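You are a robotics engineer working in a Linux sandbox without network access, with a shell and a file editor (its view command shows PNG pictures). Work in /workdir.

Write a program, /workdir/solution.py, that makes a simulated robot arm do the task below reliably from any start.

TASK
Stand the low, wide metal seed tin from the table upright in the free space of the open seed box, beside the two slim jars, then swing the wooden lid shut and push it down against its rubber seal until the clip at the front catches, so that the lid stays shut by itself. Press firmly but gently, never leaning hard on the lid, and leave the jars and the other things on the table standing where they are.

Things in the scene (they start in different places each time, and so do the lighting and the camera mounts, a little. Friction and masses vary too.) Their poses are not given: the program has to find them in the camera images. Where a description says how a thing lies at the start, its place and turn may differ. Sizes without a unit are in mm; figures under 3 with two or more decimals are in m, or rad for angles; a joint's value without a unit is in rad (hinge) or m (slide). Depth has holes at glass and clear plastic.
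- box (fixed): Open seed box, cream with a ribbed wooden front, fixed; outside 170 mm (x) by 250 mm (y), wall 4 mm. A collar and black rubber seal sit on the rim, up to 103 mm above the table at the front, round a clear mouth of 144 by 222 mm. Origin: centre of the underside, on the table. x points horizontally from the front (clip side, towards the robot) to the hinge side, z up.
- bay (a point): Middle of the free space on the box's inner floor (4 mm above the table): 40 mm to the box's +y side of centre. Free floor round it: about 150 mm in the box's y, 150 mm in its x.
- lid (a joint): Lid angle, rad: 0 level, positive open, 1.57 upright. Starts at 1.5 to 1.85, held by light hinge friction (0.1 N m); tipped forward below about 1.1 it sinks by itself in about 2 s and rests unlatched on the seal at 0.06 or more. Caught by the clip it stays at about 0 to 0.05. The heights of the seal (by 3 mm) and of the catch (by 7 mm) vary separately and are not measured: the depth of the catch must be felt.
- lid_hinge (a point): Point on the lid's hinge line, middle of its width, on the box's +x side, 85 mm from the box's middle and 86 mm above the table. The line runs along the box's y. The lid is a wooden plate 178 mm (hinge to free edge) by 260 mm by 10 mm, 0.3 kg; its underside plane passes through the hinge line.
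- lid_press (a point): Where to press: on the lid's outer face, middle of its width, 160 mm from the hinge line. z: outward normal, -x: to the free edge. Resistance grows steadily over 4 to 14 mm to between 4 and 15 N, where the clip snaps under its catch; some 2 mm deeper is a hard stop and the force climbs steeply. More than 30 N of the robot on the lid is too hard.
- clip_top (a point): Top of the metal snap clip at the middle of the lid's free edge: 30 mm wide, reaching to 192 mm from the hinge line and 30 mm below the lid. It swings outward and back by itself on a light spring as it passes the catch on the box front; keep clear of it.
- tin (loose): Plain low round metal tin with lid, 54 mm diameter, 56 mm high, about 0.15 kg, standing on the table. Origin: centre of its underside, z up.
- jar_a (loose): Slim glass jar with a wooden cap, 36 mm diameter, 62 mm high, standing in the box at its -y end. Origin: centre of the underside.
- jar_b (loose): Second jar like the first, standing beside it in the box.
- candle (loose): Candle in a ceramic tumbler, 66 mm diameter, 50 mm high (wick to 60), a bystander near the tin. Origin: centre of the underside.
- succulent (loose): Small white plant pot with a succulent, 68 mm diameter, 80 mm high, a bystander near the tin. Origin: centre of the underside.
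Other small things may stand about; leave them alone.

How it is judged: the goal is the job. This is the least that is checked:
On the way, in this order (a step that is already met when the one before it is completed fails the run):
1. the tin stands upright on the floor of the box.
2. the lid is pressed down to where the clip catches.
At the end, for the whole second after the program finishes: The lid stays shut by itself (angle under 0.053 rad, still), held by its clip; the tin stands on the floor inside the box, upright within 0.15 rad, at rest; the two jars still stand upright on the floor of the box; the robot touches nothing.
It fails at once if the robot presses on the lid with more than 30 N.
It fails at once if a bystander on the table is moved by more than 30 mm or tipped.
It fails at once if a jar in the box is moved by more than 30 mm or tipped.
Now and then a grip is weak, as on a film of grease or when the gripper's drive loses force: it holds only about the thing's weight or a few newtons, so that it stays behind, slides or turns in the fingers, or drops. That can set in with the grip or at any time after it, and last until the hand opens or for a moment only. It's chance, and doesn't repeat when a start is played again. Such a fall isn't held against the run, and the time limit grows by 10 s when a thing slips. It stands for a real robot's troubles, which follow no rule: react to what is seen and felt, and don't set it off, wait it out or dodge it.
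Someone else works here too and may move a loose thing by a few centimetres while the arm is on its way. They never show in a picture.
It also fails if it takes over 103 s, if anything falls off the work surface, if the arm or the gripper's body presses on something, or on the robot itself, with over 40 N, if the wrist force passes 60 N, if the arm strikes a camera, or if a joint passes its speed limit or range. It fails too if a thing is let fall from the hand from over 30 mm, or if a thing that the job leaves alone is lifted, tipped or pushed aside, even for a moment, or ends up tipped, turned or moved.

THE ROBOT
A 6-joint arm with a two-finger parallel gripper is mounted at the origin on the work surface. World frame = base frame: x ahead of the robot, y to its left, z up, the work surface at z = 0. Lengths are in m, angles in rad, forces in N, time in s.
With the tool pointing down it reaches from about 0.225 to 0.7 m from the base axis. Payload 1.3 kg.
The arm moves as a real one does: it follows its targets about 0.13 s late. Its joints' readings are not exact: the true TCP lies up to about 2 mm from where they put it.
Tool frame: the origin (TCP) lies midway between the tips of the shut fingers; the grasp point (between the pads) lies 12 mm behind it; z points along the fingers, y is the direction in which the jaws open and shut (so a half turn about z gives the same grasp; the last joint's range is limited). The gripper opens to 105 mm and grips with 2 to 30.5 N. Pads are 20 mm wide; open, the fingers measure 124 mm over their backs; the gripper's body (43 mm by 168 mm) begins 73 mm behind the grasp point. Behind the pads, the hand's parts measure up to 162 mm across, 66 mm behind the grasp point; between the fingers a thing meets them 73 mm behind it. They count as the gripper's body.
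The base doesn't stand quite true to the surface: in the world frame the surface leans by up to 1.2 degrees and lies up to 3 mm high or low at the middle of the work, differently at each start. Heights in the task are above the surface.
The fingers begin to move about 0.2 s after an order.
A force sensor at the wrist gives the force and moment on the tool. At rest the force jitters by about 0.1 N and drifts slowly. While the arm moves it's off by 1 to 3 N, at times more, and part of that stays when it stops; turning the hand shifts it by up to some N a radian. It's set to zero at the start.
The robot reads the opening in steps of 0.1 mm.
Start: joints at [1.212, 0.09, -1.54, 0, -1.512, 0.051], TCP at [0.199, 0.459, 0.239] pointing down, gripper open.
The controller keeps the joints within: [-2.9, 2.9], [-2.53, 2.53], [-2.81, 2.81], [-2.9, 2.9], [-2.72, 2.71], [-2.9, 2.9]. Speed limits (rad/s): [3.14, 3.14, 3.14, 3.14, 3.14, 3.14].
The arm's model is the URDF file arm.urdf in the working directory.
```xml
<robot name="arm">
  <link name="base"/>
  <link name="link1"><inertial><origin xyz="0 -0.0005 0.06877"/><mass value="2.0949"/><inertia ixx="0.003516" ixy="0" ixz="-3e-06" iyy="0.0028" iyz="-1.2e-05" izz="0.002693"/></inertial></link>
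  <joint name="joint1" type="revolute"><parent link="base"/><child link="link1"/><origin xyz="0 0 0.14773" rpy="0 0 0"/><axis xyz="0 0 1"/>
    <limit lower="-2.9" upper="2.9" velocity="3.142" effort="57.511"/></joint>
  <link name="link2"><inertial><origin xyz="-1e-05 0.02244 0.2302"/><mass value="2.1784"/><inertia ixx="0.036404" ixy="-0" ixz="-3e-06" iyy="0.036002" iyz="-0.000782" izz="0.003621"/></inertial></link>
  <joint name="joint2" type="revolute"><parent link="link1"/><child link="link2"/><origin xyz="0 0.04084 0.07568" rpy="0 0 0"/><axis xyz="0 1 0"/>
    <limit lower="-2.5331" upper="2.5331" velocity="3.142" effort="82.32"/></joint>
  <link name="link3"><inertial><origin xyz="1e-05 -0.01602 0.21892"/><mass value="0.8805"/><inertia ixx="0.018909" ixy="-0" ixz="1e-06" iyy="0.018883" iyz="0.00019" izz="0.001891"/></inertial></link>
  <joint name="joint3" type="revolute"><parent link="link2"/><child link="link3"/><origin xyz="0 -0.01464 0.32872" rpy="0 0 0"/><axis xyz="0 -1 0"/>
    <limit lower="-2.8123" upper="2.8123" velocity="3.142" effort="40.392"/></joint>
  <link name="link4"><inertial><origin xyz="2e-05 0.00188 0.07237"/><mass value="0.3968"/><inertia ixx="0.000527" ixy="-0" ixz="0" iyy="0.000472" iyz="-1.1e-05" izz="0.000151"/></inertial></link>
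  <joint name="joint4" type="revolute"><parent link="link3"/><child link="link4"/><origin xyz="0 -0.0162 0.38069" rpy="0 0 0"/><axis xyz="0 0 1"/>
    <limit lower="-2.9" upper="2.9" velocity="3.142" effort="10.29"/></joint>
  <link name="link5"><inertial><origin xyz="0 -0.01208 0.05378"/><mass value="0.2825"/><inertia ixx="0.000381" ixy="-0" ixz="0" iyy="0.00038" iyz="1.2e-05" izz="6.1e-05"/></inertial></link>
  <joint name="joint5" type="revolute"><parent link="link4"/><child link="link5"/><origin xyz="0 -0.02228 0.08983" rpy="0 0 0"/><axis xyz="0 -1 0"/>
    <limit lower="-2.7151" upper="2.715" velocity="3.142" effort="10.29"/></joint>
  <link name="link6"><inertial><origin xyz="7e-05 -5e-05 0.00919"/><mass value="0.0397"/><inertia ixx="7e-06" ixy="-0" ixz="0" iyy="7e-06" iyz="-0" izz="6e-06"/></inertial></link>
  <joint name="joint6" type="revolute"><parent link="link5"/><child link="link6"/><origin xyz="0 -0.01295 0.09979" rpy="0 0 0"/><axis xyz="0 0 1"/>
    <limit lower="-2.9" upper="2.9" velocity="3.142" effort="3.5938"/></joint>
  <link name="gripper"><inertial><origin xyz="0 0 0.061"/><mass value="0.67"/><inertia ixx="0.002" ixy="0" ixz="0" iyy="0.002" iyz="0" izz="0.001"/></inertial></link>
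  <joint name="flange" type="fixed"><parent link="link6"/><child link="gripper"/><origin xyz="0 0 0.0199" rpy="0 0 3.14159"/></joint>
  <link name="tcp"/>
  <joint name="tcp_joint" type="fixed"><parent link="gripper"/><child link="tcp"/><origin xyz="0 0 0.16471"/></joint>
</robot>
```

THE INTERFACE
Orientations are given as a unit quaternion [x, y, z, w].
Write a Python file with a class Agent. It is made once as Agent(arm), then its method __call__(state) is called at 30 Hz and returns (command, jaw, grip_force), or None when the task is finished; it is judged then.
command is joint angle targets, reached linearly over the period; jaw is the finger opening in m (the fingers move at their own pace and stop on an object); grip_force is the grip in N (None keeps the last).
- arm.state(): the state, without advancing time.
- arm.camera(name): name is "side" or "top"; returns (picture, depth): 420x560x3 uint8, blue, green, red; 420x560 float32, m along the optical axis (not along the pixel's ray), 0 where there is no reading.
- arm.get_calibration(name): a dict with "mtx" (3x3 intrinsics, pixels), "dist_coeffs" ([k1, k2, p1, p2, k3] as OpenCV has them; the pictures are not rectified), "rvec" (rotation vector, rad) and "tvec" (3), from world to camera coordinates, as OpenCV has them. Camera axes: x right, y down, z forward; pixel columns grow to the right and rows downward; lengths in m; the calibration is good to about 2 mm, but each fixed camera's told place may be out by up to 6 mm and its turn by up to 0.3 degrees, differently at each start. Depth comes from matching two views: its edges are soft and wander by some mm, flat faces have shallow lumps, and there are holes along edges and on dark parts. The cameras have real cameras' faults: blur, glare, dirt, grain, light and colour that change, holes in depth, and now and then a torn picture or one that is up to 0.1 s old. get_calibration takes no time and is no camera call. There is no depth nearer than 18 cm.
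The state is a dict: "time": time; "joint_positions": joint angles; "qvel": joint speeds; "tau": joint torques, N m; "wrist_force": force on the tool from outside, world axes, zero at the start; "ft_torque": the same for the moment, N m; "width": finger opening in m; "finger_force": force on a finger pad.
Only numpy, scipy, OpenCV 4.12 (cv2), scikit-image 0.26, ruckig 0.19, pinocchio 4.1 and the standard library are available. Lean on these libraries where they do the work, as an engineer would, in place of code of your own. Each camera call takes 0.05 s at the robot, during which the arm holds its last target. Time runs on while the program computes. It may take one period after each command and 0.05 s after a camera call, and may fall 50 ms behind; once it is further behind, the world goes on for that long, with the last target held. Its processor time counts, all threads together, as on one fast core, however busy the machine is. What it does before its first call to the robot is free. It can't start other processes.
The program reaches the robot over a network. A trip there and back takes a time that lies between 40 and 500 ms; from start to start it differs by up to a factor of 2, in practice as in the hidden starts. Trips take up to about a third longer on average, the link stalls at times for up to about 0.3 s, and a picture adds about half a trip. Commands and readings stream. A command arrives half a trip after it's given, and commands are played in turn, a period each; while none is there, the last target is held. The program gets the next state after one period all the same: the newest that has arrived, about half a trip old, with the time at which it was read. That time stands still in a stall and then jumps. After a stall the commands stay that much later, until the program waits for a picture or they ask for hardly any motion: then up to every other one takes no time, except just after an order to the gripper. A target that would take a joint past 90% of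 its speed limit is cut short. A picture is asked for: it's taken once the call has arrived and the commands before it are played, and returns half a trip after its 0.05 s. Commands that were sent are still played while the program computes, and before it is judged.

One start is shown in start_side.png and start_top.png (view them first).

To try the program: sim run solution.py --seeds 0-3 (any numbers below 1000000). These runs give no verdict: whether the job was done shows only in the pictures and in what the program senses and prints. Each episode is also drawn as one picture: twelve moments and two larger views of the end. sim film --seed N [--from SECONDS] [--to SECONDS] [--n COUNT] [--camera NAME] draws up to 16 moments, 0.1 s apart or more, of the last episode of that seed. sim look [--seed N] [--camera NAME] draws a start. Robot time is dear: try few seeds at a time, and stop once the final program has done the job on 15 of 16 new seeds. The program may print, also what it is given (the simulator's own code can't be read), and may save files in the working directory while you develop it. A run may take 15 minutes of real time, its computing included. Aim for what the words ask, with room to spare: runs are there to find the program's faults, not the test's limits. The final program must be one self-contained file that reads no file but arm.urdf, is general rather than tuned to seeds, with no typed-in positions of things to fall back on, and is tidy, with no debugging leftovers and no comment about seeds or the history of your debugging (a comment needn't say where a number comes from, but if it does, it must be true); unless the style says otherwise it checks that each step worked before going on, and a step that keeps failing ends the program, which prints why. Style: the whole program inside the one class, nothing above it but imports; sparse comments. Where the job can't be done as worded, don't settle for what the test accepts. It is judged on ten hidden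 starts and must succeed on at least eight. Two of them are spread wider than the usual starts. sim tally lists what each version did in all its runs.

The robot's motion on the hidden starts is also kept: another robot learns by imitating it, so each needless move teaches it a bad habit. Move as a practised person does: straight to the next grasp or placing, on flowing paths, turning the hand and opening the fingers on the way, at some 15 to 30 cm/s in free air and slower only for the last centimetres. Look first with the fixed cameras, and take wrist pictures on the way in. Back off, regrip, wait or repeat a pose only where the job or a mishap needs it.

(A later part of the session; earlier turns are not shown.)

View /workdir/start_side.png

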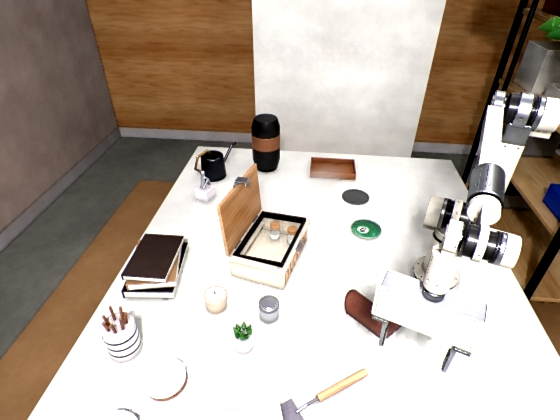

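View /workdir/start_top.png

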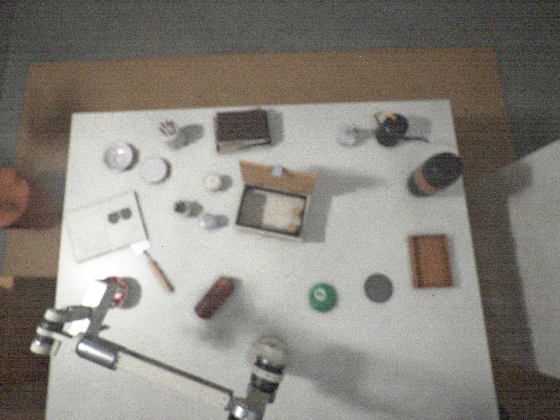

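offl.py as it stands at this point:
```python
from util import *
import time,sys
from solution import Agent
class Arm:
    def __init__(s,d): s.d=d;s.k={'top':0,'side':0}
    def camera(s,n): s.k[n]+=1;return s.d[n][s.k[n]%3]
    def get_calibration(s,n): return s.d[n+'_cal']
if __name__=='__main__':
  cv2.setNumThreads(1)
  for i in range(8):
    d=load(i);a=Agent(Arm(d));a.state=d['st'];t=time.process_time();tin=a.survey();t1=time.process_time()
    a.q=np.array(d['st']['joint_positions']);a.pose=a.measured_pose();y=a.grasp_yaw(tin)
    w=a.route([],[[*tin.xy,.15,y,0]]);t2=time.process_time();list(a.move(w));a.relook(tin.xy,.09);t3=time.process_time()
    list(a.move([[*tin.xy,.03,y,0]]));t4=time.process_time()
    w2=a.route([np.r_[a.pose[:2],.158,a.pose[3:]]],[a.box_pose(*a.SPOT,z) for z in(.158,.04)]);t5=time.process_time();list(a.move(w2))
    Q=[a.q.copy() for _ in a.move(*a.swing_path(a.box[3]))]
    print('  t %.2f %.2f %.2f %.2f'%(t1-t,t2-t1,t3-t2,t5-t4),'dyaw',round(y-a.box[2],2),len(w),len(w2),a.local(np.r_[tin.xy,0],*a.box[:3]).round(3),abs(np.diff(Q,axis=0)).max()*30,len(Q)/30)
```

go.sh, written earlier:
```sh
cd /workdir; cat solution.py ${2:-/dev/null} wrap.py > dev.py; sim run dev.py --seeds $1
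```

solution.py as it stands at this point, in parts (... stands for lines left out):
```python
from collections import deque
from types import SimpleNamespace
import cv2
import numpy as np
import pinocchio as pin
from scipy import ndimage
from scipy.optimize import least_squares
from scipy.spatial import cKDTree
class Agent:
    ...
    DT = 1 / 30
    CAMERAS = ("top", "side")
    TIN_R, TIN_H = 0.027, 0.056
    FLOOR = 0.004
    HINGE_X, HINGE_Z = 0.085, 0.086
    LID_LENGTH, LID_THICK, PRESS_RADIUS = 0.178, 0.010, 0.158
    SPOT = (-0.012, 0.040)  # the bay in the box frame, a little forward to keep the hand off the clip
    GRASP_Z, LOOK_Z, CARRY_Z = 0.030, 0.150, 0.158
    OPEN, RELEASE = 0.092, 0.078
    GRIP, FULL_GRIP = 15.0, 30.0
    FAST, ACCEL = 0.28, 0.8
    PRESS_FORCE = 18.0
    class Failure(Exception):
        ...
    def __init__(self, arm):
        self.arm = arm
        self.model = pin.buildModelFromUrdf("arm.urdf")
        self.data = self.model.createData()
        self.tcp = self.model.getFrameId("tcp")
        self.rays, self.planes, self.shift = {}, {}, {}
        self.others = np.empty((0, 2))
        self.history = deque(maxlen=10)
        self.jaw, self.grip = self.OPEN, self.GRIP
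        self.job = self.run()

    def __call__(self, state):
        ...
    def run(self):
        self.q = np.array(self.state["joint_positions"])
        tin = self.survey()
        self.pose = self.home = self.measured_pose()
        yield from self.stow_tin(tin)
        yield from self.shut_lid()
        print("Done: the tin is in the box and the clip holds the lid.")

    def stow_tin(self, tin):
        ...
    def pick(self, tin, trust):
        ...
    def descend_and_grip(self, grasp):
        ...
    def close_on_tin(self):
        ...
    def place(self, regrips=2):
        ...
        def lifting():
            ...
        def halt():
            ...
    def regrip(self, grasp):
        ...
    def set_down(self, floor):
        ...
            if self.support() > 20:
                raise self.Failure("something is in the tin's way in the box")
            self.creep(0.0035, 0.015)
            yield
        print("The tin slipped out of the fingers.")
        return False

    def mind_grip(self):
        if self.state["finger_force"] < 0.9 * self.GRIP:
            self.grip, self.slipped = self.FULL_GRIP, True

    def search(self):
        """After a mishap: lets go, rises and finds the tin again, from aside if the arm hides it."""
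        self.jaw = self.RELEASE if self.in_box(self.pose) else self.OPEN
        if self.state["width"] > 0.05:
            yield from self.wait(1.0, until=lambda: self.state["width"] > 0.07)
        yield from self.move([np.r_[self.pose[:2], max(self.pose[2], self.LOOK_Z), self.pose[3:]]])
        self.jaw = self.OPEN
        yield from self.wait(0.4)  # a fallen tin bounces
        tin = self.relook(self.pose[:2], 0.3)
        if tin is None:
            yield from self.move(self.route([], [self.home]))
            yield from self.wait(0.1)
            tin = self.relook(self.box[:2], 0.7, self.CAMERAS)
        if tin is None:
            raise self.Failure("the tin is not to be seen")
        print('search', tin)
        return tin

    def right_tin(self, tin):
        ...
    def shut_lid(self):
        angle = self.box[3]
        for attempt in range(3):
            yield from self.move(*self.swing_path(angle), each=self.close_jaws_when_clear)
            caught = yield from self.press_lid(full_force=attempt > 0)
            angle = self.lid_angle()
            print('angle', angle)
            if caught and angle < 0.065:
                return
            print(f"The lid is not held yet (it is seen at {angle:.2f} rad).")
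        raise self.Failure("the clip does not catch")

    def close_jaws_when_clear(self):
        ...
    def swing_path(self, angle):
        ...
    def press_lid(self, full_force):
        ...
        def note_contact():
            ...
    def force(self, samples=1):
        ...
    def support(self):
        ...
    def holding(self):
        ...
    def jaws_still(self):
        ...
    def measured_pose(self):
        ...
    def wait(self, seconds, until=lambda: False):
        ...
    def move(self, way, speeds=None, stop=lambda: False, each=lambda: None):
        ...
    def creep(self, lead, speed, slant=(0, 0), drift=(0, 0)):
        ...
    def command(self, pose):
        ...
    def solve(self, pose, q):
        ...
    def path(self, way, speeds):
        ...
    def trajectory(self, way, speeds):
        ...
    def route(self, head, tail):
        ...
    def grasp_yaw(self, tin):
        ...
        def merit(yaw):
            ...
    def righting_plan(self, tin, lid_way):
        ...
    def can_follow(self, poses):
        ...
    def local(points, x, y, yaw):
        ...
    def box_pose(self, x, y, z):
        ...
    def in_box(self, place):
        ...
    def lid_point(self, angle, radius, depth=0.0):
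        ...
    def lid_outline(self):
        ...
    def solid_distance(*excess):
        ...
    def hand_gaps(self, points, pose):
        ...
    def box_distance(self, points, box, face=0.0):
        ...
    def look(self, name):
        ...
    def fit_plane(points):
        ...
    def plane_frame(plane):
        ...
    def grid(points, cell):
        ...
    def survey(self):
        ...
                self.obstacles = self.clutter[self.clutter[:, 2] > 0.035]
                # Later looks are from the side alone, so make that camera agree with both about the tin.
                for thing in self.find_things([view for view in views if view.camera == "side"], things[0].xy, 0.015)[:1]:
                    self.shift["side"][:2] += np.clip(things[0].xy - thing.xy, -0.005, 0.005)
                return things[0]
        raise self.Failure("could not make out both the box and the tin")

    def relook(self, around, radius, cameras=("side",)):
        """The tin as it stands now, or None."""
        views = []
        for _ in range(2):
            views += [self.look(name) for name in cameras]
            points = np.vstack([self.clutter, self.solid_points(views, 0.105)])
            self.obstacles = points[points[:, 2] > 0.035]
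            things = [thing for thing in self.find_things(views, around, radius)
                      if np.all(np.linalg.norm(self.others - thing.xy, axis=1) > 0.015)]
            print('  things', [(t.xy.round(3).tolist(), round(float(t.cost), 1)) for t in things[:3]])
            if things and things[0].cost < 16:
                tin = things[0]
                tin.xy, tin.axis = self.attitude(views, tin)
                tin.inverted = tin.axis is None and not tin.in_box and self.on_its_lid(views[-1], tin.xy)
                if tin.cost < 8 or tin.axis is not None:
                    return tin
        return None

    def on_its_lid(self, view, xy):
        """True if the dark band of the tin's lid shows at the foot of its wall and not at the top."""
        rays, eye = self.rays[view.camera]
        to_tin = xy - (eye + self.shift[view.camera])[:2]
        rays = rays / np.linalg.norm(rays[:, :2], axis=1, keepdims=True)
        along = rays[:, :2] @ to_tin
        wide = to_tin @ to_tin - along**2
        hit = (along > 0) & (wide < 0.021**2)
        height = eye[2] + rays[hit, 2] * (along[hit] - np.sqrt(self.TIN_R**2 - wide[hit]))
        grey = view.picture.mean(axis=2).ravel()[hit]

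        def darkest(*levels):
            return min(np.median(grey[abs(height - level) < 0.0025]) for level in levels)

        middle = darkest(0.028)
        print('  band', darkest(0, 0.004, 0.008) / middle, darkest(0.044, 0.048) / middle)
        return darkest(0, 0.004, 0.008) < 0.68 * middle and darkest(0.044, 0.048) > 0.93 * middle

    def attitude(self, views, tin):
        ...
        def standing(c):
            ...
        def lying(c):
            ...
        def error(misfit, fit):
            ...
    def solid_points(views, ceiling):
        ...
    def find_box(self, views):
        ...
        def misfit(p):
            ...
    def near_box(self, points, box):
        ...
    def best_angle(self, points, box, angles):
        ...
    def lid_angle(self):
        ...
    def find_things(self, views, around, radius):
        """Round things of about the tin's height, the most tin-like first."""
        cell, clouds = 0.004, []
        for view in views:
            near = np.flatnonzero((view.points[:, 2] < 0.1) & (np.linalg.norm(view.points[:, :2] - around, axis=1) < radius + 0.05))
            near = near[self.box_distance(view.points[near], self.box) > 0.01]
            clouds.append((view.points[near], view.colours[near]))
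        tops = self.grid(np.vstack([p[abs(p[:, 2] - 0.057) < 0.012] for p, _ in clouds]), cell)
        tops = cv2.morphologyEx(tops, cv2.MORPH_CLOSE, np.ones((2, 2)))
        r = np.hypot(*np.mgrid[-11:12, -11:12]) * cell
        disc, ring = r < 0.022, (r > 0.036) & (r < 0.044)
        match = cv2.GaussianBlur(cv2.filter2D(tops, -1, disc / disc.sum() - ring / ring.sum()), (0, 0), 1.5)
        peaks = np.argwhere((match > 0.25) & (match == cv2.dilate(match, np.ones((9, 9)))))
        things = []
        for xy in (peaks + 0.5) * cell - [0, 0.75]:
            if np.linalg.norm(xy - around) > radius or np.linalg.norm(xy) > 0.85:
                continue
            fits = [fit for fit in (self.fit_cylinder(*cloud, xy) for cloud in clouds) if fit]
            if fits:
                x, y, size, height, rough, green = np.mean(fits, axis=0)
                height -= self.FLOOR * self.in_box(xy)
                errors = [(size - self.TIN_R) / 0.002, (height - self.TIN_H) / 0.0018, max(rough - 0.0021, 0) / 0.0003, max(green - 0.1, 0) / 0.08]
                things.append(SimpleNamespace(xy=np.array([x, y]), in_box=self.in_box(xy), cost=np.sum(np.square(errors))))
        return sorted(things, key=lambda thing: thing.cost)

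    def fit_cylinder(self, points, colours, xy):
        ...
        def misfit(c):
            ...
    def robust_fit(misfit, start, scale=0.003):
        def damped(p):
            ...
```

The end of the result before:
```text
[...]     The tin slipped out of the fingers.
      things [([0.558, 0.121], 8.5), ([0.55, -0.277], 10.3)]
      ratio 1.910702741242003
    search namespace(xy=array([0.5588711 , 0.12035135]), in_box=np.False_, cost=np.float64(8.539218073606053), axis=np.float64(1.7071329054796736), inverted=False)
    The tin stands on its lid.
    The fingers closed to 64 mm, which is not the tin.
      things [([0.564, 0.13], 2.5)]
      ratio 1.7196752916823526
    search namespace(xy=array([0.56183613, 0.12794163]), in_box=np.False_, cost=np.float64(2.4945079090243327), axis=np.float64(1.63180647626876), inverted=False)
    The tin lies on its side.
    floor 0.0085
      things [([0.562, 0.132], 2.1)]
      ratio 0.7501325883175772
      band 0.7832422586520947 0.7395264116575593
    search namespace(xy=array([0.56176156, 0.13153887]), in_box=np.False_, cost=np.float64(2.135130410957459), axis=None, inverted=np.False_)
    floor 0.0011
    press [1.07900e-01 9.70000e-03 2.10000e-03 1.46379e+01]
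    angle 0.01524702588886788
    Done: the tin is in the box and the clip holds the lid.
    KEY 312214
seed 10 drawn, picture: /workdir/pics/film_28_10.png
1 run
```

```bash
cd /workdir; cat > i1.py <<'E'

_Plain = Agent
class Agent(_Plain):
    _n = 0
    def descend_and_grip(s, g):
        s._n += 1
        if s._n == 1: return False
        return (yield from super().descend_and_grip(g))
    _lied = False
    def search(s):
        tin = yield from super().search()
        if not s._lied: s._lied = True; tin.inverted = True
        return tin
E
bash go.sh 12 i1.py
```

```text
seed 12: ran (54.92 s, 0.96 s of it while the program computed)
  peaks (forces smoothed over 0.04 s; joint_speed as a share of its limit): {'wrist_N': 20.29, 'joint_speed': 0.47}
  printed:
    box [ 0.555 -0.056 -0.237  1.563] [-0.0002  0.001   0.    ] [([0.386, 0.288], 0.2), ([0.651, 0.231], 10.6), ([0.539, 0.382], 40.9)]
      things [([0.387, 0.287], 1.4)]
      ratio 0.7120920419484422
      band 0.7285251215559156 0.7163695299837927
      things [([0.386, 0.288], 0.5)]
      ratio 0.8211373709529256
      band 0.7471590909090909 0.6789772727272727
    search namespace(xy=array([0.38639582, 0.28832996]), in_box=np.False_, cost=np.float64(0.5104755866363527), axis=None, inverted=np.False_)
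    The tin stands on its lid.
    floor 0.0011
      things [([0.386, 0.301], 11.8)]
      ratio 1.8386774799288144
    search namespace(xy=array([0.3876264 , 0.30249678]), in_box=np.False_, cost=np.float64(11.841188247290063), axis=np.float64(2.853560021383877), inverted=False)
    The tin lies on its side.
    floor 0.0037
      things [([0.375, 0.312], 0.1)]
      ratio 0.6470575915779516
      band 0.49498327759197325 1.0150501672240804
    search namespace(xy=array([0.37546555, 0.31153698]), in_box=np.False_, cost=np.float64(0.08228195695788987), axis=None, inverted=np.True_)
    The tin stands on its lid.
    floor 0.0011
      things [([0.386, 0.305], 7.5)]
      ratio 1.595158176942354
    search namespace(xy=array([0.38716635, 0.3053812 ]), in_box=np.False_, cost=np.float64(7.517114737409349), axis=np.float64(-0.18773730749086218), inverted=False)
    The tin lies on its side.
    floor 0.0078
      things [([0.373, 0.309], 0.0)]
      ratio 0.6339319249638341
      band 0.7133655394524959 0.7326892109500807
    search namespace(xy=array([0.37317341, 0.30873744]), in_box=np.False_, cost=np.float64(0.023244868831653383), axis=None, inverted=np.False_)
    floor 0.0006
    press [1.09700e-01 1.08000e-02 2.70000e-03 1.54207e+01]
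    angle 0.019187312745840707
    Done: the tin is in the box and the clip holds the lid.
    KEY 825762
seed 12 drawn, picture: /workdir/pics/film_29_12.png
1 run
```

```bash
cd /workdir; python - <<'E'
import re
s=open('solution.py').read()
def rep(a,b):
    global s
    assert s.count(a)==1,a
    s=s.replace(a,b)
s=re.sub(r"^ *print\('.*\n","",s,flags=re.M)
a=s.index("    def relook");b=s.index("    def on_its_lid")
s=s[:a]+'''    def relook(self, around, radius, cameras=("side",), fallen=False):
        """The tin where it is now, or None. If it may have `fallen`, also how it has come to rest."""
        views = []
        for _ in range(2):
            views += [self.look(name) for name in cameras]
            points = np.vstack([self.clutter, self.solid_points(views, 0.105)])
            self.obstacles = points[points[:, 2] > 0.035]
            things = self.find_things(views, around, radius)
            tin = next((thing for thing in things if np.all(np.linalg.norm(self.others - thing.xy, axis=1) > 0.015)), None)
            if tin is None or tin.cost > 20:
                continue
            if fallen:
                tin.xy, tin.axis = self.attitude(views, tin)
                tin.inverted = tin.axis is None and not tin.in_box and self.on_its_lid(views[-1], tin.xy)
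            if tin.cost < 8 or tin.axis is not None:
                return tin
        return None

'''+s[b:]
rep("self.relook(self.pose[:2], 0.3)","self.relook(self.pose[:2], 0.3, fallen=True)")
rep("0.7, self.CAMERAS)","0.7, self.CAMERAS, fallen=True)")
rep('''            if np.linalg.norm(xy - around) > radius or np.linalg.norm(xy) > 0.85:
''','''            jar = self.in_box(xy) and self.local(np.r_[xy, 0], *self.box[:3])[1] < -0.055
            if jar or np.linalg.norm(xy - around) > radius or np.linalg.norm(xy) > 0.85:
''')
rep('''                errors = [(size - self.TIN_R) / 0.002, (height - self.TIN_H) / 0.0018, max(rough - 0.0021, 0) / 0.0003, max(green - 0.1, 0) / 0.08]
                things.append(SimpleNamespace(xy=np.array([x, y]), in_box=self.in_box(xy), cost=np.sum(np.square(errors))))
''','''                errors = np.array([(size - self.TIN_R) / 0.002, (height - self.TIN_H) / 0.0018,
                                   max(rough - 0.0021, 0) / 0.0003, max(green - 0.1, 0) / 0.08])
                things.append(SimpleNamespace(xy=np.array([x, y]), cost=errors @ errors, in_box=self.in_box(xy),
                                              axis=None, inverted=False))
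''')
rep('''        print("Done: the tin is in the box and the clip holds the lid.")
''','')
rep('''angle < 0.065:
                return
''','''angle < 0.065:
                print(f"Done: the tin is in the box and the lid stays down (seen at {angle:.3f} rad).")
                return
''')
rep("        self.job = self.run()","        self.slipped, self.unloaded = False, np.zeros(3)\n        self.job = self.run()")
rep('''    def mind_grip(self):
''','''    def mind_grip(self):
        """Squeezes harder once the pad force falls short."""
''')
open('solution.py','w').write(s)
E
cat solution.py; OMP_NUM_THREADS=1 python offl.py
```

```text
from collections import deque
from types import SimpleNamespace

import cv2
import numpy as np
import pinocchio as pin
from scipy import ndimage
from scipy.optimize import least_squares
from scipy.spatial import cKDTree


class Agent:
    """Stands the tin in the seed box, swings the lid shut and presses it until the clip catches.

    Positions are in the table frame (z = 0 on the measured surface).
    A hand pose is (x, y, z, yaw, pitch); at yaw 0 and pitch 0 the tool points down, jaws along y.
    The box is (x, y, yaw, lid angle).
    """

    DT = 1 / 30
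    CAMERAS = ("top", "side")
    TIN_R, TIN_H = 0.027, 0.056
    FLOOR = 0.004
    HINGE_X, HINGE_Z = 0.085, 0.086
    LID_LENGTH, LID_THICK, PRESS_RADIUS = 0.178, 0.010, 0.158
    SPOT = (-0.012, 0.040)  # the bay in the box frame, a little forward to keep the hand off the clip
    GRASP_Z, LOOK_Z, CARRY_Z = 0.030, 0.150, 0.158
    OPEN, RELEASE = 0.092, 0.078
    GRIP, FULL_GRIP = 15.0, 30.0
    FAST, ACCEL = 0.28, 0.8
    PRESS_FORCE = 18.0

    class Failure(Exception):
        pass

    def __init__(self, arm):
        self.arm = arm
        self.model = pin.buildModelFromUrdf("arm.urdf")
        self.data = self.model.createData()
        self.tcp = self.model.getFrameId("tcp")
        self.rays, self.planes, self.shift = {}, {}, {}
        self.others = np.empty((0, 2))
        self.history = deque(maxlen=10)
        self.jaw, self.grip = self.OPEN, self.GRIP
        self.slipped, self.unloaded = False, np.zeros(3)
        self.job = self.run()

    def __call__(self, state):
        self.state = state
        self.history.append(state)
        try:
            next(self.job)
        except StopIteration:
            return None
        except self.Failure as why:
            print("Stopped:", why)
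            return None
        return self.q.copy(), self.jaw, self.grip

    # ---- the job

    def run(self):
        self.q = np.array(self.state["joint_positions"])
        tin = self.survey()
        self.pose = self.home = self.measured_pose()
        yield from self.stow_tin(tin)
        yield from self.shut_lid()

    def stow_tin(self, tin):
        for attempt in range(5):
            if (yield from self.pick(tin, trust=attempt > 0)) and (yield from self.place()):
                return
            tin = yield from self.right_tin((yield from self.search()))
            if tin.in_box:
                return
        raise self.Failure("the tin would not stay in the fingers")

    def pick(self, tin, trust):
        """Grips the tin from above, after a last look from just over it in case it has been moved."""
        if np.linalg.norm(tin.xy - self.pose[:2]) > 0.05:
            yield from self.move(self.route([], [[*tin.xy, self.LOOK_Z, self.grasp_yaw(tin), 0]]))
            seen = self.relook(tin.xy, 0.09)
            if seen is None and not trust:
                print("The tin is not to be seen under the hand.")
                return False
            if seen and np.linalg.norm(seen.xy - tin.xy) > 0.006:
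                tin = seen
        return (yield from self.descend_and_grip([*tin.xy, self.GRASP_Z, self.grasp_yaw(tin), 0]))

    def descend_and_grip(self, grasp):
        zero = self.force(3)
        way = [np.r_[grasp[:2], z, grasp[3:]] for z in (0.115, 0.06, grasp[2])]
        if not (yield from self.move(way, [0.22, 0.22, 0.12], stop=lambda: (self.force() - zero)[2] > 8)):
            print("The fingers met something on the way down.")
            return False
        return (yield from self.close_on_tin())

    def close_on_tin(self):
        self.jaw, self.grip, self.slipped = 0.0, self.GRIP, False
        yield from self.wait(1.5, until=lambda: self.state["finger_force"] > 0.5 and self.jaws_still())
        self.unloaded = self.force(2)
        if not self.holding():
            print(f"The fingers closed to {self.state['width'] * 1000:.0f} mm, which is not the tin.")
        return self.holding()

    def place(self, regrips=2):
        """Carries the tin to the bay; true if it was felt to stand on the floor there."""
        grasp, floor = self.pose, self.GRASP_Z + self.FLOOR
        lift = np.r_[grasp[:2], self.CARRY_Z, grasp[3:]]
        way = self.route([lift], [self.box_pose(*self.SPOT, z) for z in (self.CARRY_Z, floor + 0.025, floor + 0.004)])

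        def lifting():
            return np.linalg.norm(self.pose[:2] - grasp[:2]) < 0.005

        def halt():
            landing = self.pose[2] < floor + 0.03 and self.in_box(self.pose)
            weak = self.slipped and (landing or lifting() and regrips > 0)
            return weak or not self.holding() or landing and self.support() > 7

        yield from self.move(way, [self.FAST] * (len(way) - 1) + [0.06], stop=halt, each=self.mind_grip)
        if lifting() and self.holding():
            print("The grip is weak: putting the tin down to grip it afresh.")
            return (yield from self.regrip(grasp)) and (yield from self.place(regrips - 1))
        return (yield from self.set_down(floor))

    def regrip(self, grasp):
        self.grip = self.GRIP
        yield from self.move([grasp], [0.06], stop=lambda: not self.holding() or self.support() > 7)
        if not self.holding():
            return False
        self.jaw = self.RELEASE
        yield from self.wait(0.27)
        yield from self.move([grasp], [0.06])
        yield from self.wait(1.0, until=lambda: self.state["width"] > 0.062)
        return (yield from self.close_on_tin())

    def set_down(self, floor):
        """Lowers the tin until the floor bears it, which is early if it has slid down in the fingers."""
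        while self.holding():
            above = self.measured_pose()[2] - floor
            if above < -0.005 or above < 0.027 and self.support() > (1.0 if above < 0.006 else 5.0):
                self.command(np.r_[self.pose[:2], floor + above, self.pose[3:]])
                self.jaw = self.RELEASE
                yield from self.wait(0.27)
                return -0.005 <= above < 0.007
            if self.support() > 20:
                raise self.Failure("something is in the tin's way in the box")
            self.creep(0.0035, 0.015)
            yield
        print("The tin slipped out of the fingers.")
        return False

    def mind_grip(self):
        """Squeezes harder once the pad force falls short."""
        if self.state["finger_force"] < 0.9 * self.GRIP:
            self.grip, self.slipped = self.FULL_GRIP, True

    def search(self):
        """After a mishap: lets go, rises and finds the tin again, from aside if the arm hides it."""
        self.jaw = self.RELEASE if self.in_box(self.pose) else self.OPEN
        if self.state["width"] > 0.05:
            yield from self.wait(1.0, until=lambda: self.state["width"] > 0.07)
        yield from self.move([np.r_[self.pose[:2], max(self.pose[2], self.LOOK_Z), self.pose[3:]]])
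        self.jaw = self.OPEN
        yield from self.wait(0.4)  # a fallen tin bounces
        tin = self.relook(self.pose[:2], 0.3, fallen=True)
        if tin is None:
            yield from self.move(self.route([], [self.home]))
            yield from self.wait(0.1)
            tin = self.relook(self.box[:2], 0.7, self.CAMERAS, fallen=True)
        if tin is None:
            raise self.Failure("the tin is not to be seen")
        return tin

    def right_tin(self, tin):
        """Brings a fallen tin upright by quarter turns: tilted over a free patch of table, it rocks onto the next face."""
        # A tin that topples off the rim most likely lies with its lid away from it.
        lid_way = tin.xy - self.box_pose(self.SPOT[0], 0.118, 0)[:2]
        for turns in range(5):
            if tin.axis is None and not tin.inverted:
                return tin
            if turns == 4:
                raise self.Failure("the tin has fallen over and would not stand up again")
            print("The tin stands on its lid." if tin.inverted else "The tin lies on its side.")
            self.jaw = self.RELEASE
            grasp, (lift, over, down) = self.righting_plan(tin, lid_way)
            yield from self.move(self.route([], [lift]))
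            if (yield from self.descend_and_grip(grasp)) and (yield from self.move([lift, over, down], stop=lambda: not self.holding())):
                yield from self.set_down(down[2] - 0.006)
                yield from self.wait(0.4)
                yield from self.move([over, np.r_[over[:4], 0]])
                lid_way = -down[4] * np.array([np.cos(down[3]), np.sin(down[3])])
            tin = yield from self.search()

    def shut_lid(self):
        angle = self.box[3]
        for attempt in range(3):
            yield from self.move(*self.swing_path(angle), each=self.close_jaws_when_clear)
            caught = yield from self.press_lid(full_force=attempt > 0)
            angle = self.lid_angle()
            if caught and angle < 0.065:
                print(f"Done: the tin is in the box and the lid stays down (seen at {angle:.3f} rad).")
                return
            print(f"The lid is not held yet (it is seen at {angle:.2f} rad).")
        raise self.Failure("the clip does not catch")

    def close_jaws_when_clear(self):
        if self.pose[2] > 0.1:
            self.jaw = 0.0

    def swing_path(self, angle):
        """Over the lid's edge beside the clip, then along the lid's arc to just above the press point."""
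        way, aside = [], 0.05
        if angle > 0.5:
            x, z = self.lid_point(angle, self.LID_LENGTH)
            over = z + 0.03
            way = [np.r_[self.pose[:2], 0.21, self.pose[3:]], self.box_pose(x - 0.045, aside, over),
                   self.box_pose(x + 0.03, aside, over), self.box_pose(x + 0.03, aside, z - 0.024)]
        speeds = [self.FAST] * len(way)
        for a in np.linspace(min(angle - 0.15, 1.4), 0.14, 8) if way else [0.14]:
            x, z = self.lid_point(a, self.PRESS_RADIUS)
            way.append(self.box_pose(x + 0.01 * np.clip((a - 0.14) / 0.4, 0, 1), aside * np.clip((a - 0.2) / 1.1, 0, 1), z))
            speeds.append(0.18)
        return way, speeds

    def press_lid(self, full_force):
        """Presses to the hard stop and lifts off; true if the lid stayed down instead of springing back."""
        forward = self.box_pose(0, 0, 0)[:2] - self.box_pose(1, 0, 0)[:2]
        yield from self.wait(1.0, until=lambda: self.measured_pose()[2] < self.pose[2] + 0.006 or self.state["finger_force"] > 4)
        zero, trace = self.force(2), []
        while self.pose[2] > self.HINGE_Z - 0.004:
            z = self.measured_pose()[2]
            force = self.force() - zero
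            if self.state["finger_force"] < 0.1 and np.linalg.norm(force) < 4:
                zero, trace = zero + 0.3 * force, []
                self.creep(0.0055, 0.02)
            else:
                load = max(force[2], 2 * self.state["finger_force"])
                trace.append((z, load))
                at_stop = load > 11 and any(load - f > 5 and h - z < 0.0003 for h, f in trace)
                if load > self.PRESS_FORCE or np.linalg.norm(force) > self.PRESS_FORCE + 4 or at_stop and not full_force:
                    break
                # The fingertip follows the lid's arc and yields sideways, so that friction builds no side load.
                speed = min(0.008, (self.PRESS_FORCE + 3 - load) / 2800)
                self.creep(0.0035 + 1.4e-4 * load, speed, slant=0.2 * forward, drift=force[:2] / 4000)
            yield
        deepest = self.measured_pose()[2]
        heights = [deepest]

        def note_contact():
            if self.state["finger_force"] > 0.1:
                heights.append(self.measured_pose()[2])

        yield from self.move([self.pose + [0, 0, rise, 0, 0] for rise in (0.016, 0.06)], [0.025, 0.2], each=note_contact)
        if not trace:
            return False
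        travel, rebound = trace[0][0] - deepest, max(heights) - deepest
        return rebound < min(0.0055, travel - 0.001)

    # ---- senses

    def force(self, samples=1):
        return np.mean([s["wrist_force"] for s in list(self.history)[-samples:]], axis=0)

    def support(self):
        """Upward force on the hand, over what it was with the tin gripped and still standing."""
        return (self.force() - self.unloaded)[2]

    def holding(self):
        return abs(self.state["width"] - 2 * self.TIN_R) < 0.006

    def jaws_still(self):
        earlier = [s for s in self.history if s["time"] < self.state["time"] - 0.02]
        return bool(earlier) and abs(earlier[-1]["width"] - self.state["width"]) < 0.0005

    def measured_pose(self):
        pin.framesForwardKinematics(self.model, self.data, np.array(self.state["joint_positions"]))
        hand = self.table.actInv(self.data.oMf[self.tcp])
        across, along = hand.rotation[:, 1], hand.rotation[:, 2]
        yaw = np.arctan2(across[0], -across[1])
        pitch = np.arctan2(-along[:2] @ [np.cos(yaw), np.sin(yaw)], -along[2])
        return np.array([*hand.translation, yaw, pitch])

    # ---- motion

    def wait(self, seconds, until=lambda: False):
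        for _ in range(round(seconds / self.DT)):
            if until():
                return
            yield

    def move(self, way, speeds=None, stop=lambda: False, each=lambda: None):
        for pose in self.trajectory(way, speeds or [self.FAST] * len(way)):
            if stop():
                return False
            self.command(pose)
            each()
            yield
        return True

    def creep(self, lead, speed, slant=(0, 0), drift=(0, 0)):
        """One step down. Keeping the target within `lead` of the hand bounds the force, however late the link."""
        if self.state["time"] == self.history[-2]["time"]:
            return
        room = lead - (self.measured_pose()[2] - self.pose[2])
        step = np.clip(room / 2, 0.0005 * self.DT, speed * self.DT)
        self.command(self.pose + [*(np.multiply(slant, step) + np.multiply(drift, self.DT)), -step, 0, 0])

    def command(self, pose):
        self.pose, self.q = pose, self.solve(pose, self.q)

    def solve(self, pose, q):
        """Joint angles for a pose; near full stretch the tool leans outward to keep the elbow bent."""
        rotation = pin.rpy.rpyToMatrix(np.pi, pose[4], pose[3])
        shoulder_to_wrist = pose[:3] - 0.284 * rotation[:, 2] - [0, 0, 0.223]
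        excess = max(np.linalg.norm(shoulder_to_wrist) - 0.765, 0.0)
        lean = 4.2 * excess**2 / (excess + 0.02)
        axis = np.array([pose[1], -pose[0], 0]) / np.hypot(*pose[:2])
        goal = self.table * pin.SE3(pin.exp3(lean * axis) @ rotation, pose[:3].copy())
        for _ in range(20):
            pin.framesForwardKinematics(self.model, self.data, q)
            error = pin.log6(self.data.oMf[self.tcp].actInv(goal)).vector
            if np.linalg.norm(error) < 1e-6 and np.all(abs(q) < self.model.upperPositionLimit - 0.03):
                return q
            jac = pin.computeFrameJacobian(self.model, self.data, q, self.tcp)
            q = q + jac.T @ np.linalg.solve(jac @ jac.T + 1e-6 * np.eye(6), error)
< truncated lines 327-449 >
...for y in (-0.13, 0.13)]
        spots += [(self.LID_LENGTH, y, 0.005) for y in np.linspace(-0.13, 0.13, 19)]
        spots += [(0.192, y, 0.04) for y in (-0.015, 0.015)]
        xz = [self.lid_point(self.box[3], r, depth) for r, _, depth in spots]
        return np.array([self.box_pose(x, y, z)[:3] for (x, z), (_, y, _) in zip(xz, spots)])

    @staticmethod
    def solid_distance(*excess):
        """Signed distance to a solid, given how far points lie outside it along each of its axes."""
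        excess = np.array(excess)
        return np.linalg.norm(np.maximum(excess, 0), axis=0) + np.minimum(excess.max(axis=0), 0)

    def hand_gaps(self, points, pose):
        """Distances to the open hand and to the space behind it."""
        x, y, z = ((points - pose[:3]) @ pin.rpy.rpyToMatrix(np.pi, pose[4], pose[3])).T
        fingers = self.solid_distance(abs(x) - 0.011, abs(y) - self.OPEN / 2 - 0.01, z)
        body = self.solid_distance(abs(x) - 0.022, abs(y) - 0.084, z + 0.078)
        return np.minimum(fingers, body)

    def box_distance(self, points, box, face=0.0):
        """Distances to the walls, the collar and one face of the lid (0 its underside, LID_THICK its outer face)."""
        x, y, z = self.local(points, *box[:3]).T
        out = np.maximum(abs(x) - 0.085, abs(y) - 0.125)
        wall = self.solid_distance(abs(out + 0.003) - 0.001, z - self.HINGE_Z)
        collar = self.solid_distance(abs(out + 0.006) - 0.007, np.maximum(0.078 - z, z - 0.092 + 0.06 * x))
        c, s = np.cos(box[3]), np.sin(box[3])
        x, z = x - self.HINGE_X, z - self.HINGE_Z
        lid = self.solid_distance(abs(z * s - x * c - 0.089) - 0.089, abs(y) - 0.13, abs(x * s + z * c - face))
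        return np.minimum(abs(np.minimum(wall, collar)), abs(lid))

    # ---- vision

    def look(self, name):
        """A picture as points in the table frame; each camera is levelled on its own view of the surface."""
        picture, depth = self.arm.camera(name)
        if name not in self.rays:
            cal = self.arm.get_calibration(name)
            pixels = np.indices(depth.shape)[::-1].reshape(2, -1).T.astype(np.float32)
            flat = cv2.undistortPoints(pixels[:, None].copy(), cal["mtx"], cal["dist_coeffs"])[:, 0]
            rotation = cv2.Rodrigues(cal["rvec"])[0]
            rays, eye = np.c_[flat, np.ones(len(flat))] @ rotation, -np.ravel(cal["tvec"]) @ rotation
            self.planes[name] = self.fit_plane((eye + rays * depth.reshape(-1, 1))[depth.ravel() > 0])
            frame = self.plane_frame(self.planes[name])
            self.rays[name] = rays @ frame.rotation, (eye - frame.translation) @ frame.rotation
        rays, eye = self.rays[name]
        points = eye + rays * depth.reshape(-1, 1) + self.shift.get(name, 0.0)
        x, y, z = points.T
        keep = (depth.ravel() > 0) & (z > 0.012) & (z < 0.3) & (x > 0.1) & (x < 0.95) & (abs(y) < 0.7)
        steps = cv2.morphologyEx(cv2.medianBlur(depth, 3), cv2.MORPH_GRADIENT, np.ones((3, 3), np.uint8))
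        return SimpleNamespace(camera=name, picture=picture, points=points[keep],
                               colours=picture.reshape(-1, 3)[keep], firm=steps.ravel()[keep] < 0.02)

    @staticmethod
    def fit_plane(points):
        x, y, z = points.T
        points = points[(x > 0.15) & (x < 0.75) & (abs(y) < 0.5) & (abs(z) < 0.03)][::2]
        design, keep = np.c_[points[:, :2], np.ones(len(points))], slice(None)
        for band in (0.012, 0.008, 0.005, 0.005, 0.005):
            plane = np.linalg.lstsq(design[keep], points[keep, 2], rcond=None)[0]
            keep = abs(points[:, 2] - design @ plane) < band
        return plane

    @staticmethod
    def plane_frame(plane):
        return pin.SE3(pin.exp3(np.array([plane[1], -plane[0], 0])), np.array([0, 0, plane[2]]))

    @staticmethod
    def grid(points, cell):
        image = np.zeros((round(1 / cell), round(1.5 / cell)), np.float32)
        image[(points[:, 0] / cell).astype(int), ((points[:, 1] + 0.75) / cell).astype(int)] = 1
        return image

    def survey(self):
        """Finds the table, the box and the tin, taking more pictures while either is in doubt."""
        views = [self.look(name) for name in self.CAMERAS]
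        self.table = self.plane_frame(np.mean(list(self.planes.values()), axis=0))
        for attempt in range(4):
            views += [self.look(name) for name in self.CAMERAS]
            if not self.find_box(views):
                continue
            things = [thing for thing in self.find_things(views, self.box[:2], 1.0) if not thing.in_box]
            costs = [thing.cost for thing in things] + [np.inf, np.inf]
            if costs[0] < 6 and (costs[1] - costs[0] > 4 or attempt == 3):
                self.others = np.reshape([thing.xy for thing in things[1:]], (-1, 2))
                points = self.solid_points(views[-2:], 0.2)
                self.clutter = points[np.linalg.norm(points[:, :2] - things[0].xy, axis=1) > 0.04]
                self.obstacles = self.clutter[self.clutter[:, 2] > 0.035]
                # Later looks are from the side alone, so make that camera agree with both about the tin.
                for thing in self.find_things([view for view in views if view.camera == "side"], things[0].xy, 0.015)[:1]:
                    self.shift["side"][:2] += np.clip(things[0].xy - thing.xy, -0.005, 0.005)
                return things[0]
        raise self.Failure("could not make out both the box and the tin")

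    def relook(self, around, radius, cameras=("side",), fallen=False):
        """The tin where it is now, or None. If it may have `fallen`, also how it has come to rest."""
        views = []
        for _ in range(2):
            views += [self.look(name) for name in cameras]
            points = np.vstack([self.clutter, self.solid_points(views, 0.105)])
            self.obstacles = points[points[:, 2] > 0.035]
            things = self.find_things(views, around, radius)
            tin = next((thing for thing in things if np.all(np.linalg.norm(self.others - thing.xy, axis=1) > 0.015)), None)
            if tin is None or tin.cost > 20:
                continue
            if fallen:
                tin.xy, tin.axis = self.attitude(views, tin)
                tin.inverted = tin.axis is None and not tin.in_box and self.on_its_lid(views[-1], tin.xy)
            if tin.cost < 8 or tin.axis is not None:
                return tin
        return None

    def on_its_lid(self, view, xy):
        """True if the dark band of the tin's lid shows at the foot of its wall and not at the top."""
        rays, eye = self.rays[view.camera]
        to_tin = xy - (eye + self.shift[view.camera])[:2]
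        rays = rays / np.linalg.norm(rays[:, :2], axis=1, keepdims=True)
        along = rays[:, :2] @ to_tin
        wide = to_tin @ to_tin - along**2
        hit = (along > 0) & (wide < 0.021**2)
        height = eye[2] + rays[hit, 2] * (along[hit] - np.sqrt(self.TIN_R**2 - wide[hit]))
        grey = view.picture.mean(axis=2).ravel()[hit]

        def darkest(*levels):
            return min(np.median(grey[abs(height - level) < 0.0025]) for level in levels)

        middle = darkest(0.028)
        return darkest(0, 0.004, 0.008) < 0.68 * middle and darkest(0.044, 0.048) > 0.93 * middle

    def attitude(self, views, tin):
        """The tin's centre and, if it lies on its side, the heading of its axis (otherwise None)."""
        points = np.vstack([view.points for view in views])
        points = points[(np.linalg.norm(points[:, :2] - tin.xy, axis=1) < 0.045) & (points[:, 2] < 0.1)]
        points = points[self.box_distance(points, self.box) > 0.01]

        def standing(c):
            return self.solid_distance(np.linalg.norm(points[:, :2] - c[:2], axis=1) - self.TIN_R, points[:, 2] - c[2])

        def lying(c):
            x, y, z = self.local(points, c[0], c[1], c[3]).T
            return self.solid_distance(np.hypot(y, z - c[2]) - self.TIN_R, abs(x) - self.TIN_H / 2)

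        def error(misfit, fit):
            return np.log1p((misfit(fit) / 0.003) ** 2).mean()

        upright = self.robust_fit(standing, [*tin.xy, self.TIN_H])
        fallen = min((self.robust_fit(lying, [*tin.xy, self.TIN_R, axis]) for axis in np.arange(4) * np.pi / 4), key=lambda fit: error(lying, fit))
        if error(standing, upright) > 1.35 * error(lying, fallen):
            return fallen[:2], fallen[3]
        return tin.xy, None

    @staticmethod
    def solid_points(views, ceiling):
        points = np.vstack([view.points[view.firm] for view in views])
        return points[points[:, 2] < ceiling]

    def find_box(self, views):
        """Matches the rim from above, then fits the box, its lid and the offset between the cameras."""
        top, side = (np.vstack([view.points for view in views if view.camera == name]) for name in self.CAMERAS)
        cell = 0.005
        rim = self.grid(top[(top[:, 2] > 0.075) & (top[:, 2] < 0.11)], cell)
        patch = np.c_[np.mgrid[-32:33, -32:33].reshape(2, -1).T * cell, np.zeros(65 * 65)]
        matches = []
        for yaw in np.arange(-1.2, 1.21, 0.08):
            x, y, _ = self.local(patch, 0, 0, yaw).T
            out = np.maximum(abs(x) - 0.0785, abs(y) - 0.118).reshape(65, 65)
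            ring, hollow = abs(out) < 0.007, out < -0.02
            _, score, _, (j, i) = cv2.minMaxLoc(cv2.filter2D(rim, -1, ring / ring.sum() - hollow / hollow.sum()))
            matches.append((score, (i + 0.5) * cell, (j + 0.5) * cell - 0.75, yaw))
        score, *box = max(matches)
        if score < 0.45:
            return False
        top, side = (self.near_box(points, box)[::len(views) // 2 + 1] for points in (top, side))
        angle = self.best_angle(top, box, np.arange(1.3, 2.0, 0.04))
        x, _, z = self.local(self.rays["side"][1], *box) - [self.HINGE_X, 0, self.HINGE_Z]
        face = self.LID_THICK * (x * np.sin(angle) + z * np.cos(angle) > 0)

        def misfit(p):
            apart = np.r_[p[4:], 0, 0]
            return np.r_[self.box_distance(top, p[:4] + apart), self.box_distance(side, p[:4] - apart, face)]

        fit = self.robust_fit(misfit, [*box, angle, 0, 0])
        self.box = fit[:4]
        for name, sign in zip(self.CAMERAS, (-1, 1)):
            shift = sign * np.r_[fit[4:], 0]
            self.shift[name] = self.shift.get(name, 0.0) + shift
            for view in views:
                view.points += shift * (view.camera == name)
        return True

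    def near_box(self, points, box):
        x, y, _ = self.local(points, *box[:3]).T
        return points[(x > -0.1) & (x < 0.16) & (abs(y) < 0.145)]

    def best_angle(self, points, box, angles):
        return min(angles, key=lambda a: np.minimum(self.box_distance(points, [*box[:3], a]), 0.01).sum())

    def lid_angle(self):
        x, y, z = self.local(self.look("side").points, *self.box[:3]).T
        face = (abs(x + 0.02) < 0.04) & (abs(y) < 0.085) & (abs(z - 0.11) < 0.025)
        if face.sum() > 100:
            return np.median((z[face] - self.HINGE_Z - self.LID_THICK) / (self.HINGE_X - x[face]))
        points = np.vstack([self.near_box(self.look(name).points, self.box) for name in self.CAMERAS])
        return self.best_angle(points[::3], self.box, np.arange(0, 2.0, 0.04))

    def find_things(self, views, around, radius):
        """Round things of about the tin's height, the most tin-like first."""
        cell, clouds = 0.004, []
        for view in views:
            near = np.flatnonzero((view.points[:, 2] < 0.1) & (np.linalg.norm(view.points[:, :2] - around, axis=1) < radius + 0.05))
            near = near[self.box_distance(view.points[near], self.box) > 0.01]
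            clouds.append((view.points[near], view.colours[near]))
        tops = self.grid(np.vstack([p[abs(p[:, 2] - 0.057) < 0.012] for p, _ in clouds]), cell)
        tops = cv2.morphologyEx(tops, cv2.MORPH_CLOSE, np.ones((2, 2)))
        r = np.hypot(*np.mgrid[-11:12, -11:12]) * cell
        disc, ring = r < 0.022, (r > 0.036) & (r < 0.044)
        match = cv2.GaussianBlur(cv2.filter2D(tops, -1, disc / disc.sum() - ring / ring.sum()), (0, 0), 1.5)
        peaks = np.argwhere((match > 0.25) & (match == cv2.dilate(match, np.ones((9, 9)))))
        things = []
        for xy in (peaks + 0.5) * cell - [0, 0.75]:
            jar = self.in_box(xy) and self.local(np.r_[xy, 0], *self.box[:3])[1] < -0.055
            if jar or np.linalg.norm(xy - around) > radius or np.linalg.norm(xy) > 0.85:
                continue
            fits = [fit for fit in (self.fit_cylinder(*cloud, xy) for cloud in clouds) if fit]
            if fits:
                x, y, size, height, rough, green = np.mean(fits, axis=0)
                height -= self.FLOOR * self.in_box(xy)
                errors = np.array([(size - self.TIN_R) / 0.002, (height - self.TIN_H) / 0.0018,
                                   max(rough - 0.0021, 0) / 0.0003, max(green - 0.1, 0) / 0.08])
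                things.append(SimpleNamespace(xy=np.array([x, y]), cost=errors @ errors, in_box=self.in_box(xy),
                                              axis=None, inverted=False))
        return sorted(things, key=lambda thing: thing.cost)

    def fit_cylinder(self, points, colours, xy):
        """Centre, radius, height, roughness and greenness of the upright cylinder near xy."""
        d = np.linalg.norm(points[:, :2] - xy, axis=1)
        near, top = points[d < 0.042], (d < 0.018) & (points[:, 2] > 0.03)
        if len(near) < 40 or top.sum() < 8:
            return None

        def misfit(c):
            return self.solid_distance(np.linalg.norm(near[:, :2] - c[:2], axis=1) - c[2], near[:, 2] - c[3])

        fit = self.robust_fit(misfit, [*xy, self.TIN_R, self.TIN_H], scale=0.002)
        if np.linalg.norm(fit[:2] - xy) > 0.02:
            return None
        blue, green, red = np.median(colours[top], axis=0)
        return [*fit, np.minimum(abs(misfit(fit)), 0.006).mean(), (2 * green - blue - red) / (green + 1)]

    @staticmethod
    def robust_fit(misfit, start, scale=0.003):
        def damped(p):
            r = misfit(p) / scale
            return np.sign(r) * np.sqrt(np.log1p(r**2))

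        return least_squares(damped, start, x_scale="jac", ftol=1e-5, max_nfev=15).x
  t 0.42 0.00 0.02 0.00 dyaw 0.0 1 3 [-0.046  0.26   0.   ] 1.2681544971165137 3.533333333333333
  t 0.43 0.00 0.02 0.00 dyaw 0.8 1 4 [0.012 0.219 0.   ] 1.2683933696953176 3.4
  t 0.42 0.00 0.02 0.00 dyaw 0.0 1 3 [-0.048  0.636  0.   ] 1.2145966555694376 3.2666666666666666
  t 0.42 0.00 0.02 0.00 dyaw 0.0 1 4 [0.112 0.399 0.   ] 1.422190230617948 3.3
  t 0.41 0.00 0.02 0.00 dyaw 0.0 1 3 [-0.071  0.359  0.   ] 1.1981978630301748 3.3
  t 0.42 0.00 0.02 0.00 dyaw 0.0 1 3 [-0.012  0.245  0.   ] 1.4461227760129303 3.2666666666666666
  t 0.45 0.00 0.02 0.00 dyaw 0.5 1 3 [0.069 0.513 0.   ] 1.0978188965789526 3.3666666666666667
  t 0.43 0.00 0.02 0.00 dyaw 0.0 1 3 [-0.018  0.267  0.   ] 1.5857728072719246 3.566666666666667
```

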